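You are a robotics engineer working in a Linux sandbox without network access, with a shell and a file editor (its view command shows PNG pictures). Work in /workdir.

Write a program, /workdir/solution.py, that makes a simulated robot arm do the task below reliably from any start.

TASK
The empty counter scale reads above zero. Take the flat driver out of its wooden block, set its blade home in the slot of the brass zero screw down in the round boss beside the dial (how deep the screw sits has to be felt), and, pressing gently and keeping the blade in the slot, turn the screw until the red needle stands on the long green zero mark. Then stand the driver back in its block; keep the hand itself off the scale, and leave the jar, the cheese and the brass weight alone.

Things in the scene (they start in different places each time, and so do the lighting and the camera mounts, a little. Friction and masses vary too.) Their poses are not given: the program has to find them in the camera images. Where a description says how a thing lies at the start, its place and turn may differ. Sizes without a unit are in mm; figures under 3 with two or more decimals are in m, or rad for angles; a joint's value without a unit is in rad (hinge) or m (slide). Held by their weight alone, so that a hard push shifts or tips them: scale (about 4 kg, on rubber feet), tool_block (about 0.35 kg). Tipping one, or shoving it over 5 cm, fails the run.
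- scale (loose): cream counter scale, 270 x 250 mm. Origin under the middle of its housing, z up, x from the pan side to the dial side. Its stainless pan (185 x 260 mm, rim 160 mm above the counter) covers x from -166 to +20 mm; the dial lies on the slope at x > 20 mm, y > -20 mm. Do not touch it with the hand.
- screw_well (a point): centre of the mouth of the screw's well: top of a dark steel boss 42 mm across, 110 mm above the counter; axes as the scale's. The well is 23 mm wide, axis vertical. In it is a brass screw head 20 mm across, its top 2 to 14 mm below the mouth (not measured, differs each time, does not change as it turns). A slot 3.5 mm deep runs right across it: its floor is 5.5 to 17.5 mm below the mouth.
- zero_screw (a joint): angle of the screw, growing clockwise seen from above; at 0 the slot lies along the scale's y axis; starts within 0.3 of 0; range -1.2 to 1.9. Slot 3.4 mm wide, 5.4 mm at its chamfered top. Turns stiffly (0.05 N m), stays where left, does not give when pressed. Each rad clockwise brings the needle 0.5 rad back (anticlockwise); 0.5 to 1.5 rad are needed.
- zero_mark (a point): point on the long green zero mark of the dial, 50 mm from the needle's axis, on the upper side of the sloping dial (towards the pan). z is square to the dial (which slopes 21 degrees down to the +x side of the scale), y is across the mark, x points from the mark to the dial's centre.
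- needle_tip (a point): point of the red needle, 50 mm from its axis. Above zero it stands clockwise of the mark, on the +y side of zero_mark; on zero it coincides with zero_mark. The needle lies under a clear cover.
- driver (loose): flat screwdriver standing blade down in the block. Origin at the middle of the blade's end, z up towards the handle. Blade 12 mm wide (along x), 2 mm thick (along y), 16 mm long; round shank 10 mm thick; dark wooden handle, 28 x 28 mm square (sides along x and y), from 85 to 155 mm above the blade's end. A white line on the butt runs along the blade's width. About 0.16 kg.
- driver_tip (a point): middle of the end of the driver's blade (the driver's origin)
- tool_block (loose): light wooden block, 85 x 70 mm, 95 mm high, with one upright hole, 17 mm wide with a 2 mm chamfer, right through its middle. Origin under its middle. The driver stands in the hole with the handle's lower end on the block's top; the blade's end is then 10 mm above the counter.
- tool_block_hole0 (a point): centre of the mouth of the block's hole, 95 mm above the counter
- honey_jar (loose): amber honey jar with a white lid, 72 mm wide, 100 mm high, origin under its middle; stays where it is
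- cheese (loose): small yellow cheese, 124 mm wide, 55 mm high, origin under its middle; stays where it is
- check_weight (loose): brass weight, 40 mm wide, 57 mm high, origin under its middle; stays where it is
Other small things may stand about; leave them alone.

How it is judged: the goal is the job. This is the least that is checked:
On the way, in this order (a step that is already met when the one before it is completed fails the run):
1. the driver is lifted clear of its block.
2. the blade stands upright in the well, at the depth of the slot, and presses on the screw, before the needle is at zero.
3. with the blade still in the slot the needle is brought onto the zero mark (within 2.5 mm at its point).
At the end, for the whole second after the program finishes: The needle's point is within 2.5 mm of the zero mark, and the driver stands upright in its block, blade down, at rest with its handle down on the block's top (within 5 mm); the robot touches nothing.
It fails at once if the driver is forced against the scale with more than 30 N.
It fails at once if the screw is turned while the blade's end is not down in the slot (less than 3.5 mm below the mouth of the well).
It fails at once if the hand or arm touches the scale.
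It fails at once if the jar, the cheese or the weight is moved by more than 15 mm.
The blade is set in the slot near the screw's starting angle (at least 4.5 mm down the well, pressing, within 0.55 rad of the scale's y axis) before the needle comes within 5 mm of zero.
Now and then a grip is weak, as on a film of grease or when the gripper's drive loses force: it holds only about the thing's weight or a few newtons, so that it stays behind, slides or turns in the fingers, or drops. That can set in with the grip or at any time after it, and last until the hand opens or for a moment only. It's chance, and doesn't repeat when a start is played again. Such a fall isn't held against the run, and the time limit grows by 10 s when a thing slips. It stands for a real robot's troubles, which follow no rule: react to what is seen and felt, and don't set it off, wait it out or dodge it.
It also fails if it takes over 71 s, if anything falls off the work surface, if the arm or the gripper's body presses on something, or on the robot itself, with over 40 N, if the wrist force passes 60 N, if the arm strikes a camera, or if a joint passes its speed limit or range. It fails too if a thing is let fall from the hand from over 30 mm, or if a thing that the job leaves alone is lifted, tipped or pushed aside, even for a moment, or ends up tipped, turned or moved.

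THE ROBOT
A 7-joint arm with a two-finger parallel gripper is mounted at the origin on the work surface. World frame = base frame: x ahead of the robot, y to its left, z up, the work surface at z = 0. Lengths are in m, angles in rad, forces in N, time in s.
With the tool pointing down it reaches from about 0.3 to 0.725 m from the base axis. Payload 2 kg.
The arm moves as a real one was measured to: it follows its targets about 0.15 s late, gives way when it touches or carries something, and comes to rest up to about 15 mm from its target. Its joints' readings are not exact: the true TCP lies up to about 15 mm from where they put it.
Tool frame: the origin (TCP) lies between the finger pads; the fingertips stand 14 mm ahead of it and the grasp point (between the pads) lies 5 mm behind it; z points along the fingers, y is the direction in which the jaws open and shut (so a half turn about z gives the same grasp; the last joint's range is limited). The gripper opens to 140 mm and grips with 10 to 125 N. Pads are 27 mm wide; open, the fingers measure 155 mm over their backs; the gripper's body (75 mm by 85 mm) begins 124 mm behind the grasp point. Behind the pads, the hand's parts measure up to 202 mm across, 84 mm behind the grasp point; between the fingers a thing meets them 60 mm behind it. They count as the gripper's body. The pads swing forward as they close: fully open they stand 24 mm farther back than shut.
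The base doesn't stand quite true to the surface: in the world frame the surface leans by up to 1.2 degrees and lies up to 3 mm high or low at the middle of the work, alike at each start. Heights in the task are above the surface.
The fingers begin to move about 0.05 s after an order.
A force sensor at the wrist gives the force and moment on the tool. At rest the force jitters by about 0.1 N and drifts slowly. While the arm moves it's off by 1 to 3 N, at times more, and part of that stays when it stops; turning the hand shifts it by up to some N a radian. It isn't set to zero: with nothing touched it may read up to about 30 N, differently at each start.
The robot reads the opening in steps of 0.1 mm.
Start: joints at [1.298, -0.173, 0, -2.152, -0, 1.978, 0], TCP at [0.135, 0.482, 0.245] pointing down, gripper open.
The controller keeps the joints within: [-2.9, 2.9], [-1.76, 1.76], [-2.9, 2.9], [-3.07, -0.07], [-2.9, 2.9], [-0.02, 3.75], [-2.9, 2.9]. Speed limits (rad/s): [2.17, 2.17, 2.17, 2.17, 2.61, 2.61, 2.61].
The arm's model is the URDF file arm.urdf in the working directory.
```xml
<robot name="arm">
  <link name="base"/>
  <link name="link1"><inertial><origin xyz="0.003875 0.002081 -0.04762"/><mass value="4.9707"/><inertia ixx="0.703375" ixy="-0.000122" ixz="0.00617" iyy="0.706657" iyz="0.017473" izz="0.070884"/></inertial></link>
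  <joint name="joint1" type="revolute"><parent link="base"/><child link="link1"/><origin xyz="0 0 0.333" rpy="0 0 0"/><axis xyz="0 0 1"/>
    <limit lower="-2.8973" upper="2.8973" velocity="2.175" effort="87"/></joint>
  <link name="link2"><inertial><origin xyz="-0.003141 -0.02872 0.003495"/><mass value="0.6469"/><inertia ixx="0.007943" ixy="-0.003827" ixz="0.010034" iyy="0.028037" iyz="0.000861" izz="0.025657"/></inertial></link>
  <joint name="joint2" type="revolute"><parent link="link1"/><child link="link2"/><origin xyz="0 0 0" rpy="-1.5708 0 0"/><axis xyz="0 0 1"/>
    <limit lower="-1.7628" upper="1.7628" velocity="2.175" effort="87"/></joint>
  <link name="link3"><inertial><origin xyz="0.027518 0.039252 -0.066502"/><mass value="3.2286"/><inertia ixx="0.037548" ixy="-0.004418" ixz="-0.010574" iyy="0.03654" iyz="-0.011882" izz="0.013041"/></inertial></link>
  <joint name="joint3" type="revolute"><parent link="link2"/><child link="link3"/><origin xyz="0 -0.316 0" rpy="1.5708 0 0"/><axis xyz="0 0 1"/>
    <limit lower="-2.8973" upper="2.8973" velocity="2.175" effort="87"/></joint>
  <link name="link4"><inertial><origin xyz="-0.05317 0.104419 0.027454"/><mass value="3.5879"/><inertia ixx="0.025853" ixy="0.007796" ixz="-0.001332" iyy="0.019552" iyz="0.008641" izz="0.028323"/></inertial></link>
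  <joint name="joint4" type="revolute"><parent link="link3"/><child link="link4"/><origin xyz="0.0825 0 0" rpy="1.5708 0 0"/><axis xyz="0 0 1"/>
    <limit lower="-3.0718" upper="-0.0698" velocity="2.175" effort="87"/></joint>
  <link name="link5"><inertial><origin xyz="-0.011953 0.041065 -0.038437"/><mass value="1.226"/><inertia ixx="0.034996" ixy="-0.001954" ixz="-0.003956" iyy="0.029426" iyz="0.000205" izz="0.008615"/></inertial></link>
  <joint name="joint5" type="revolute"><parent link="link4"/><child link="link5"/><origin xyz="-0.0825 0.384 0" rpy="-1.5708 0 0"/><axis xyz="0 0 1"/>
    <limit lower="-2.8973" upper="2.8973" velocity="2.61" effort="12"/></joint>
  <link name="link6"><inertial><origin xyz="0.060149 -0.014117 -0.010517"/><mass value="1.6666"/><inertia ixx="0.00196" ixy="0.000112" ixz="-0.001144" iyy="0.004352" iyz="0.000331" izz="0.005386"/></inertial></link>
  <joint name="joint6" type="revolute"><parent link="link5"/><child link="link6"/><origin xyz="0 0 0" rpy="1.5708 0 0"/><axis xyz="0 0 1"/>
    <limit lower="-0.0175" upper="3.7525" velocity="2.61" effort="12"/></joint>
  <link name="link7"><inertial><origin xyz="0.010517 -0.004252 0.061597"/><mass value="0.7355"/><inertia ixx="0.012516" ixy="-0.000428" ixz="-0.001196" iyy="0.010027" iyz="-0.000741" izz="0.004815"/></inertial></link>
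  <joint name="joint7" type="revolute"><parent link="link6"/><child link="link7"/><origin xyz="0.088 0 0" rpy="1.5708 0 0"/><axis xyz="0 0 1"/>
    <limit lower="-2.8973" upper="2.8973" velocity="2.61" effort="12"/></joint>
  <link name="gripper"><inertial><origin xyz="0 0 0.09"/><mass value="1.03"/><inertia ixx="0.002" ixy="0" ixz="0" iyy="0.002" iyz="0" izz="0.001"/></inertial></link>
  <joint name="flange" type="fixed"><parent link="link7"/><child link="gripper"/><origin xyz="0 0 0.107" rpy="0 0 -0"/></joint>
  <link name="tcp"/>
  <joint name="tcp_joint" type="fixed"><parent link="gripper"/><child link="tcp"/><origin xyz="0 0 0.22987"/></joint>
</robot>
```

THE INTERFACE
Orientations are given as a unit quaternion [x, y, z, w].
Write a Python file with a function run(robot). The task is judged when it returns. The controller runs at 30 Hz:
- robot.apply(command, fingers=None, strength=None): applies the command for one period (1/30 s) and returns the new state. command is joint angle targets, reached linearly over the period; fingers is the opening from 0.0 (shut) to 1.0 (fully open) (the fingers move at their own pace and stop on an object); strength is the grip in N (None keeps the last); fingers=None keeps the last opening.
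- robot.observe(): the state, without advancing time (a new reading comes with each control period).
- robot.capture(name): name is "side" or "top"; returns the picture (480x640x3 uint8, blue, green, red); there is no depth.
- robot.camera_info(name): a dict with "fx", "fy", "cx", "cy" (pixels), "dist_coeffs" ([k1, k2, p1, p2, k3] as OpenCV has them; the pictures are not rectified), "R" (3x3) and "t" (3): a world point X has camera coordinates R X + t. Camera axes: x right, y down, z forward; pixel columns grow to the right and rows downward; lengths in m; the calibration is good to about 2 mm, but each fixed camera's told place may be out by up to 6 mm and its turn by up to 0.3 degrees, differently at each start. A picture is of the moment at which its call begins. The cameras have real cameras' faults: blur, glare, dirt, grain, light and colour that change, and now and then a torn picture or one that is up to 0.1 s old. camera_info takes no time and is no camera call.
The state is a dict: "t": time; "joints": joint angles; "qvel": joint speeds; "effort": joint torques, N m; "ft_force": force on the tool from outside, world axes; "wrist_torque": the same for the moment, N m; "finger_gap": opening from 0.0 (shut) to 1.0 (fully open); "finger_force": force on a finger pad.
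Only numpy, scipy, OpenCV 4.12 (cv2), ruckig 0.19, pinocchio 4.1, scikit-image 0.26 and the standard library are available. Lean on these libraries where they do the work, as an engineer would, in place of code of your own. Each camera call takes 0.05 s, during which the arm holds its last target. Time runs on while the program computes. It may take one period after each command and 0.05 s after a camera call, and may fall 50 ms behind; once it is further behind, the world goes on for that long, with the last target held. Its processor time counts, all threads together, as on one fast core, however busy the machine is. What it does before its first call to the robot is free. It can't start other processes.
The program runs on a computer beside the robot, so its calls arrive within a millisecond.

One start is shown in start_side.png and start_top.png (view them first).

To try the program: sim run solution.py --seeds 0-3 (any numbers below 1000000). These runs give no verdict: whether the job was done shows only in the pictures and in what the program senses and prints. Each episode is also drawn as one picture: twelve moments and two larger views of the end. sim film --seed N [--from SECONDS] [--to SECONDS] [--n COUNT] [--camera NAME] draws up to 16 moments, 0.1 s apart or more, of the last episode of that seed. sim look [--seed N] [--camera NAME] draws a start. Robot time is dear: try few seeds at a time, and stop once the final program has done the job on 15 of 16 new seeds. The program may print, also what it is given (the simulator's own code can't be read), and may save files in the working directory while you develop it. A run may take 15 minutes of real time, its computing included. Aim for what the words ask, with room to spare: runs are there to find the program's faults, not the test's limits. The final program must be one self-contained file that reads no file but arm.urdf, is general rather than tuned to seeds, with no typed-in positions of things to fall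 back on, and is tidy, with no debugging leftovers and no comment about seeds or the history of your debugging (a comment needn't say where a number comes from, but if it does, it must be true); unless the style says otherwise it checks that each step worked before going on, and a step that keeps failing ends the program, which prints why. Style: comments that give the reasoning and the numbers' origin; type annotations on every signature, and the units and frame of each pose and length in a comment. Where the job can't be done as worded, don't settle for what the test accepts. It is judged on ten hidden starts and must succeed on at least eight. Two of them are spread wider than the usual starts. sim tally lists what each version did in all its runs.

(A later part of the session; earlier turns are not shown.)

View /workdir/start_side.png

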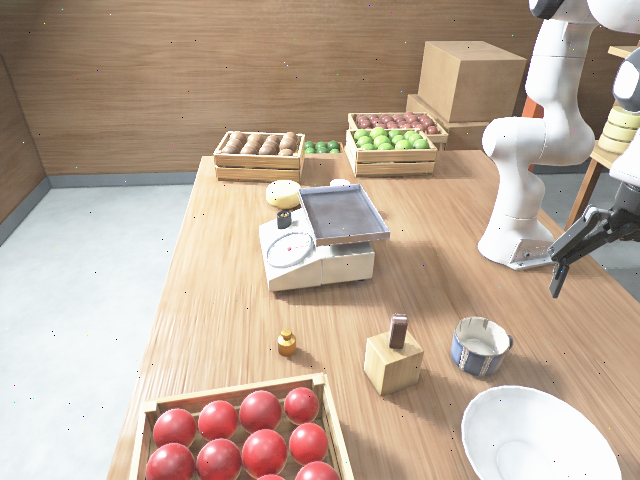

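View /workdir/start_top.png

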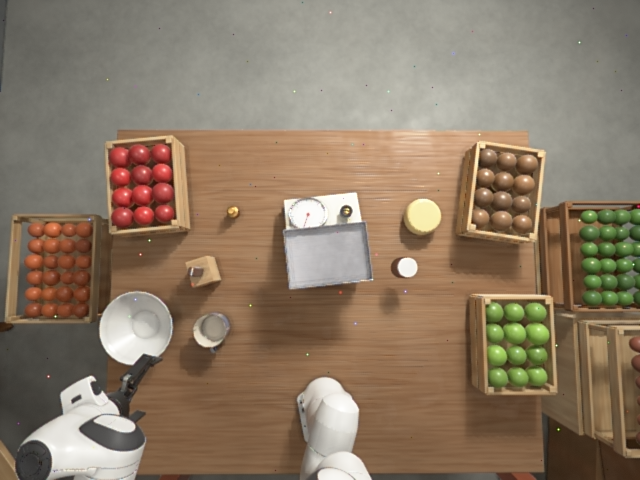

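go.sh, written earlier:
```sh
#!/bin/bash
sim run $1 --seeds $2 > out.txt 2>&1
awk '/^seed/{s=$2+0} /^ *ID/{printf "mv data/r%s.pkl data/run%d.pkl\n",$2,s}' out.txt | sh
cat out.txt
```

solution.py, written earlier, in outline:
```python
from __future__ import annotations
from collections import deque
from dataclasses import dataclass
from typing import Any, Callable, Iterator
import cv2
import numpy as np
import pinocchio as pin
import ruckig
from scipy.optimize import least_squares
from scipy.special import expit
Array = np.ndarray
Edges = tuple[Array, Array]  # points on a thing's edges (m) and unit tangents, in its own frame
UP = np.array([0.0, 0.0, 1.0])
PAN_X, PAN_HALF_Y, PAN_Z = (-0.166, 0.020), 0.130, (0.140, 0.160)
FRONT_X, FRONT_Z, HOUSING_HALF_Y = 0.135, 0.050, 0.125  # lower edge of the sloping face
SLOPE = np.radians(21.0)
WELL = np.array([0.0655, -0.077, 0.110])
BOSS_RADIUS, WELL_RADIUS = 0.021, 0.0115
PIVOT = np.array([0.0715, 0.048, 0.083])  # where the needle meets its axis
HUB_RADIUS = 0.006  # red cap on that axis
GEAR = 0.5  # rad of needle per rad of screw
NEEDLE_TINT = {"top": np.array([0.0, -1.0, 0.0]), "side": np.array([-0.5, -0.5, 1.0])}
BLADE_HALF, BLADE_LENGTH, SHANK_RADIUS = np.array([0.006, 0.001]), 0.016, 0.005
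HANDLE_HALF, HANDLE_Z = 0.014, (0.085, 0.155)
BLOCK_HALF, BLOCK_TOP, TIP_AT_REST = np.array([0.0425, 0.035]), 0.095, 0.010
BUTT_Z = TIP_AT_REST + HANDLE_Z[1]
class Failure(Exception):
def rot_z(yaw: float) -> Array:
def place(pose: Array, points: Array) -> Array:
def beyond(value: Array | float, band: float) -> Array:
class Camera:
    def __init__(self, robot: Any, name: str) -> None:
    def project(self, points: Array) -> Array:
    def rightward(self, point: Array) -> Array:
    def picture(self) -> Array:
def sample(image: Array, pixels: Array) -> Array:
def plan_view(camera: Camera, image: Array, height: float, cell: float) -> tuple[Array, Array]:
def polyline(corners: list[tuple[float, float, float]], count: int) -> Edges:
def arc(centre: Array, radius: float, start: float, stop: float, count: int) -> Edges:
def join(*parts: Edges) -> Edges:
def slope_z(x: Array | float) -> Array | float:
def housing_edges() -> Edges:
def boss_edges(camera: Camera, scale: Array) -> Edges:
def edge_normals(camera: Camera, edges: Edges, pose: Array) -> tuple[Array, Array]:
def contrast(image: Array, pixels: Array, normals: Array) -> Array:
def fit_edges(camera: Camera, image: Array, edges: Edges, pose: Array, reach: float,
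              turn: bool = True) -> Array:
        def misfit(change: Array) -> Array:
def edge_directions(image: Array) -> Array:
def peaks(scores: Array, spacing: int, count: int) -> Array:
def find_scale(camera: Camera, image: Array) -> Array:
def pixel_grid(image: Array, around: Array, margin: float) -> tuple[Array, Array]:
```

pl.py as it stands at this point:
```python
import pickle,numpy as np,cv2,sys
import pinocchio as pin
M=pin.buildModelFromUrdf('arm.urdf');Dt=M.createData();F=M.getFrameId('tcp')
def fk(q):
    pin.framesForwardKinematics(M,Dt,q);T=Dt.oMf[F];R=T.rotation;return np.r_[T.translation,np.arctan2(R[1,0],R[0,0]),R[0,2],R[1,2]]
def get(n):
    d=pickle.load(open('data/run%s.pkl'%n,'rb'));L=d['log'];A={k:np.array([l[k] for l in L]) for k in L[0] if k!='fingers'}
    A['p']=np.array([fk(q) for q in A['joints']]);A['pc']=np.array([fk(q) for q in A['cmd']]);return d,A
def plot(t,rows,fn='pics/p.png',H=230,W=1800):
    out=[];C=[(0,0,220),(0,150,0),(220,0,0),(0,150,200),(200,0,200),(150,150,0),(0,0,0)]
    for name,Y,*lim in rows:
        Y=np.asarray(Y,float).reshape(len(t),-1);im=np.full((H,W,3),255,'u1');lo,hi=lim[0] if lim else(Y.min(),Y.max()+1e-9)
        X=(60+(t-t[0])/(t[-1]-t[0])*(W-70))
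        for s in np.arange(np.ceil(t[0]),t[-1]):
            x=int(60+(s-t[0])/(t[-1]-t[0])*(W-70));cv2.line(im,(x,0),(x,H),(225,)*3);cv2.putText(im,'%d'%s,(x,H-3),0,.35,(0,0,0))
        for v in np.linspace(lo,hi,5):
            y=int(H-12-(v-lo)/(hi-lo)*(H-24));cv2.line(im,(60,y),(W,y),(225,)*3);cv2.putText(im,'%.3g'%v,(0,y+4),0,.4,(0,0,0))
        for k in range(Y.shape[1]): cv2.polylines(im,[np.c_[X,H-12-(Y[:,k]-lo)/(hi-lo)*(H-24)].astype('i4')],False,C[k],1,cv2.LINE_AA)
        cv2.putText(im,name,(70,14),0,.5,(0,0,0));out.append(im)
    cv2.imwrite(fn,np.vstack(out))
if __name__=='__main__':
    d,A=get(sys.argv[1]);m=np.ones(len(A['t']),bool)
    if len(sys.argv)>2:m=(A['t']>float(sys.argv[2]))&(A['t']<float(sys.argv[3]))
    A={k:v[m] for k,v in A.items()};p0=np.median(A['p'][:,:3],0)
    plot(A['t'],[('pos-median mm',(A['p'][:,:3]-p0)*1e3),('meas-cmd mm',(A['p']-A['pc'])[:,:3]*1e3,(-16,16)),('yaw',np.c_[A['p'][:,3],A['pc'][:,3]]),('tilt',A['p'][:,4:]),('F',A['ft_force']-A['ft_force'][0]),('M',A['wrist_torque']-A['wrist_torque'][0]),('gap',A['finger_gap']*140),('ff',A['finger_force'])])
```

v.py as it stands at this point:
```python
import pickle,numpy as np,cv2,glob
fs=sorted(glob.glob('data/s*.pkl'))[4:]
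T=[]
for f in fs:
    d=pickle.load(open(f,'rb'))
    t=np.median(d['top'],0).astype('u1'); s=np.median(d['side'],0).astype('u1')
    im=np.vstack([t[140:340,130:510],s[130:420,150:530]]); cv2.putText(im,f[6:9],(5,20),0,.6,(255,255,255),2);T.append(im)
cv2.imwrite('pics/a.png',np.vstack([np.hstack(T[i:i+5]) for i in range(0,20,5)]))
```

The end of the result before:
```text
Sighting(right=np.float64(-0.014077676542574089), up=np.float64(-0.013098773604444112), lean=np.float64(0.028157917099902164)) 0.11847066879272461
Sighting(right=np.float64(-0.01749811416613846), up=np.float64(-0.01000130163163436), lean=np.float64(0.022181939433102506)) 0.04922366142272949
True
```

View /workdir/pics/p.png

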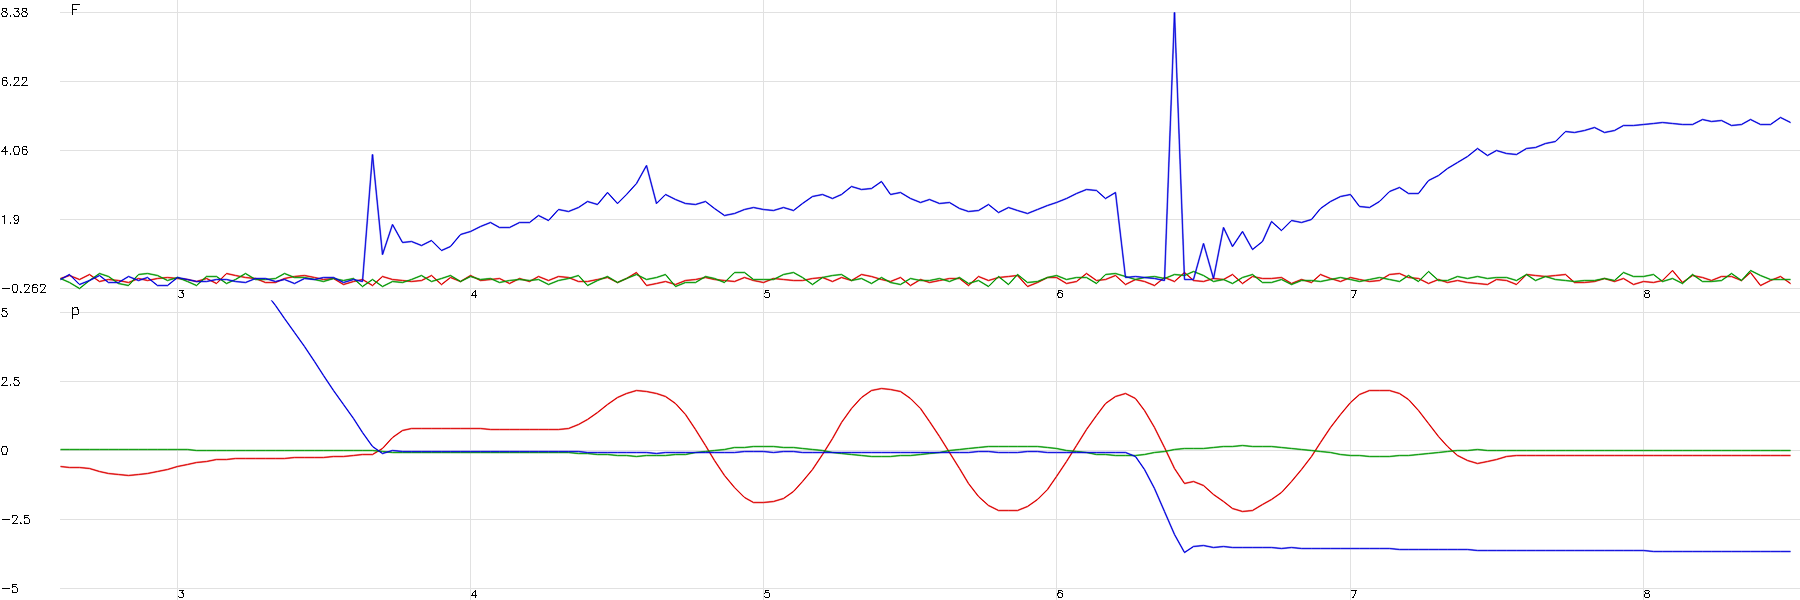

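```bash
cd /workdir; export OMP_NUM_THREADS=1 OPENBLAS_NUM_THREADS=1; ./go.sh dev.py 3,19 || true; python3 pl.py 3
```

```text
seed 3: ran (42.58 s, 0.58 s of it while the program computed)
  peaks (forces smoothed over 0.04 s; joint_speed as a share of its limit): {'wrist_N': 6.28, 'joint_speed': 0.67}
  printed:
      1.0 s  scale at [0.491 0.034 0.    0.044], driver at [ 0.591 -0.401  0.01   0.134], needle [0.477 0.011 0.477 0.009]
      7.1 s  handle 0.5 [-1.52 -0.43  0.9  -0.19  0.54  0.01]
     10.3 s  handle -1.0 [ 0.09 -1.16  0.36 -0.3  -0.03 -0.  ]
     11.3 s  gripped [-0.1807035  -2.27548574] [-0.11 -0.05  0.24 -0.    0.05  0.  ]
     13.5 s  Sighting(right=np.float64(-0.004518602394817185), up=np.float64(-0.00016511404473181383), lean=np.float64(-0.043944795803993054)) [ 0.15 -0.12 -1.46 -0.02  0.01 -0.  ]
     16.6 s  Sighting(right=np.float64(0.0), up=np.float64(0.0), lean=np.float64(-5.551115123125783e-17)) [-0.11 -0.25 -1.01  0.01 -0.    0.01]
     18.7 s  Sighting(right=np.float64(-0.002423102764604928), up=np.float64(-0.0013286513634045683), lean=np.float64(0.011544547390959668)) [ 0.32  0.05 -1.27 -0.04 -0.11 -0.01]
     21.4 s  well [ 0.12884102 -4.02425653 -5.41534687] first [0.7424683  9.36820489 5.41534687]
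     24.0 s  head 10.2
     25.7 s  seated 3.7 [ 0.50072409 -0.45780357] 0.07
     27.4 s  needle 0.338 +- 0.010 zero 0.473 z -0.2 [-0.16 -0.42  5.31 -0.1   0.25  0.05]
     29.1 s  needle 0.076 +- 0.011 zero 0.477 z -0.1 [-0.07 -1.22  4.84 -0.4   0.34  0.06]
     30.1 s  needle -0.001 +- 0.010 zero 0.472 z -0.1 [ 0.19 -0.7   5.12 -0.18  0.26  0.06]
     34.8 s  Sighting(right=np.float64(-0.004426526586424484), up=np.float64(0.0011209171704267512), lean=np.float64(-0.04118638793589919)) [ 0.38 -0.19 -0.13  0.01  0.17  0.01]
     34.8 s  top needle (0.005923804769030665, 0.010769127688496928)
     39.8 s  down at [-0.00056764 -0.00076058 -0.00013123 -0.00021524] [-2.480e+00  1.850e+00  1.189e+01  6.100e-01  5.700e-01  1.000e-02]
    ID 846687
seed 19: ran (40.73 s, 0.27 s of it while the program computed)
  peaks (forces smoothed over 0.04 s; joint_speed as a share of its limit): {'wrist_N': 6.43, 'joint_speed': 0.57}
  printed:
      0.8 s  scale at [ 0.547 -0.043  0.    -0.218], driver at [0.535 0.329 0.01  0.33 ], needle [0.504 0.016 0.498 0.01 ]
      5.5 s  handle 0.5 [-0.25  0.04  1.75  0.01  0.1  -0.04]
      8.3 s  handle -10.0 [ 0.16 -0.52  0.01 -0.12 -0.07 -0.  ]
      9.5 s  gripped [ 3.48419296 -9.40965254] [ 0.18  0.09 -0.01  0.03  0.02  0.  ]
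     11.7 s  Sighting(right=np.float64(0.001556397280009107), up=np.float64(-0.008435844179745898), lean=np.float64(-0.0033896788906175764)) [ 0.14 -0.02 -1.5  -0.01 -0.    0.  ]
     15.0 s  Sighting(right=np.float64(-0.009314849652833584), up=np.float64(-0.009315715475468632), lean=np.float64(0.01163788150419827)) [ 0.09 -0.08 -1.38  0.03  0.03  0.01]
     17.1 s  Sighting(right=np.float64(-0.010474923960649616), up=np.float64(-0.009582718129276038), lean=np.float64(0.01093871885149719)) [-0.2   0.11 -1.31 -0.12 -0.09 -0.06]
     19.3 s  well [ -6.32333184 -17.32944601   2.74042438] first [-0.13844696 -4.98745538 -2.74042438]
     22.0 s  head 13.1
     23.7 s  seated 3.2 [ 0.19517093 -0.97514054] 0.08
     25.5 s  needle 0.354 +- 0.014 zero 0.175 z -0.1 [-0.1   0.72  5.01  0.49  0.26  0.13]
     27.2 s  needle 0.080 +- 0.015 zero 0.172 z -0.1 [0.23 0.48 5.17 0.65 0.17 0.14]
     28.2 s  needle -0.003 +- 0.015 zero 0.176 z -0.1 [0.45 0.36 4.81 0.58 0.03 0.13]
     33.1 s  Sighting(right=np.float64(0.001487345245563447), up=np.float64(-0.008256949249813373), lean=np.float64(-0.002326460493303096)) [ 0.2  -0.35 -0.07  0.1   0.13  0.09]
     33.1 s  top needle (-0.029196502851216895, 0.013580260977776232)
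     38.1 s  down at [-6.95270964e-05  2.32677959e-05 -8.29073408e-05  2.70996113e-06] [-1.61 -0.24  6.71 -0.07  0.38 -0.  ]
    ID 631416
seed 3 drawn, picture: /workdir/pics/film_27_3.png
seed 19 drawn, picture: /workdir/pics/film_27_19.png
2 run
```

```bash
cd /workdir; export OMP_NUM_THREADS=1 OPENBLAS_NUM_THREADS=1; cat > dial.py <<'E'
import sys,pickle
from solution import *
class R:
    def __init__(s,d):s.d=d
    def camera_info(s,c):return s.d['info'][c]
    def capture(s,c):return s.q.pop(0)
def pic(r,cam,L): r.q=[p[2] for p in L];return cam.picture()
def scene(d):
    r=R(d);top,side=Camera(r,'top'),Camera(r,'side');T=[p for p in d['pics'] if p[1]=='top'];S=[p for p in d['pics'] if p[1]=='side']
    a,b=pic(r,top,T[:3]),pic(r,side,S[:3]);sc=find_scale(top,a);e=join(housing_edges(),boss_edges(side,sc));ss=fit_edges(side,b,e,fit_edges(side,b,e,sc,.026),.002)
    return r,top,side,T,S,sc,ss
if __name__=='__main__':
  O=[]
  for n in sys.argv[1:]:
    d=pickle.load(open('data/run%s.pkl'%n,'rb'));r,top,side,T,S,sc,ss=scene(d)
    for cam,L,p in((top,T,sc),(side,S,ss)):
        im=pic(r,cam,L[-3:]);u,v=np.meshgrid(np.linspace(.065,-.015,320),np.linspace(.03,-.03,240),indexing='ij')
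        X=PIVOT+u[...,None]*[-np.cos(SLOPE),0,np.sin(SLOPE)]+v[...,None]*[0,-1,0];px=cam.project(place(p,X)).astype('f4')
        o=cv2.remap(im,px,None,cv2.INTER_CUBIC);lo,hi=np.percentile(o,[1,90]);o=np.clip((o-lo)/(hi-lo)*240,0,255).astype('u1')
        for x in(110,130):cv2.line(o,(x,0),(x,12),(255,0,0))
        cv2.putText(o,'%s %.3f'%(n,read_needle(cam,im,p)[0]),(3,315),0,.6,(255,0,0),2);O.append(o)
  while len(O)%8 and len(O)>8:O.append(O[0]*0)
  cv2.imwrite('pics/a.png',np.vstack([np.hstack(O[i:i+8]) for i in range(0,len(O),8)]))
E
python3 dial.py 3 19; python3 pl.py 3 19 42
```

View /workdir/pics/a.png

View /workdir/pics/p.png

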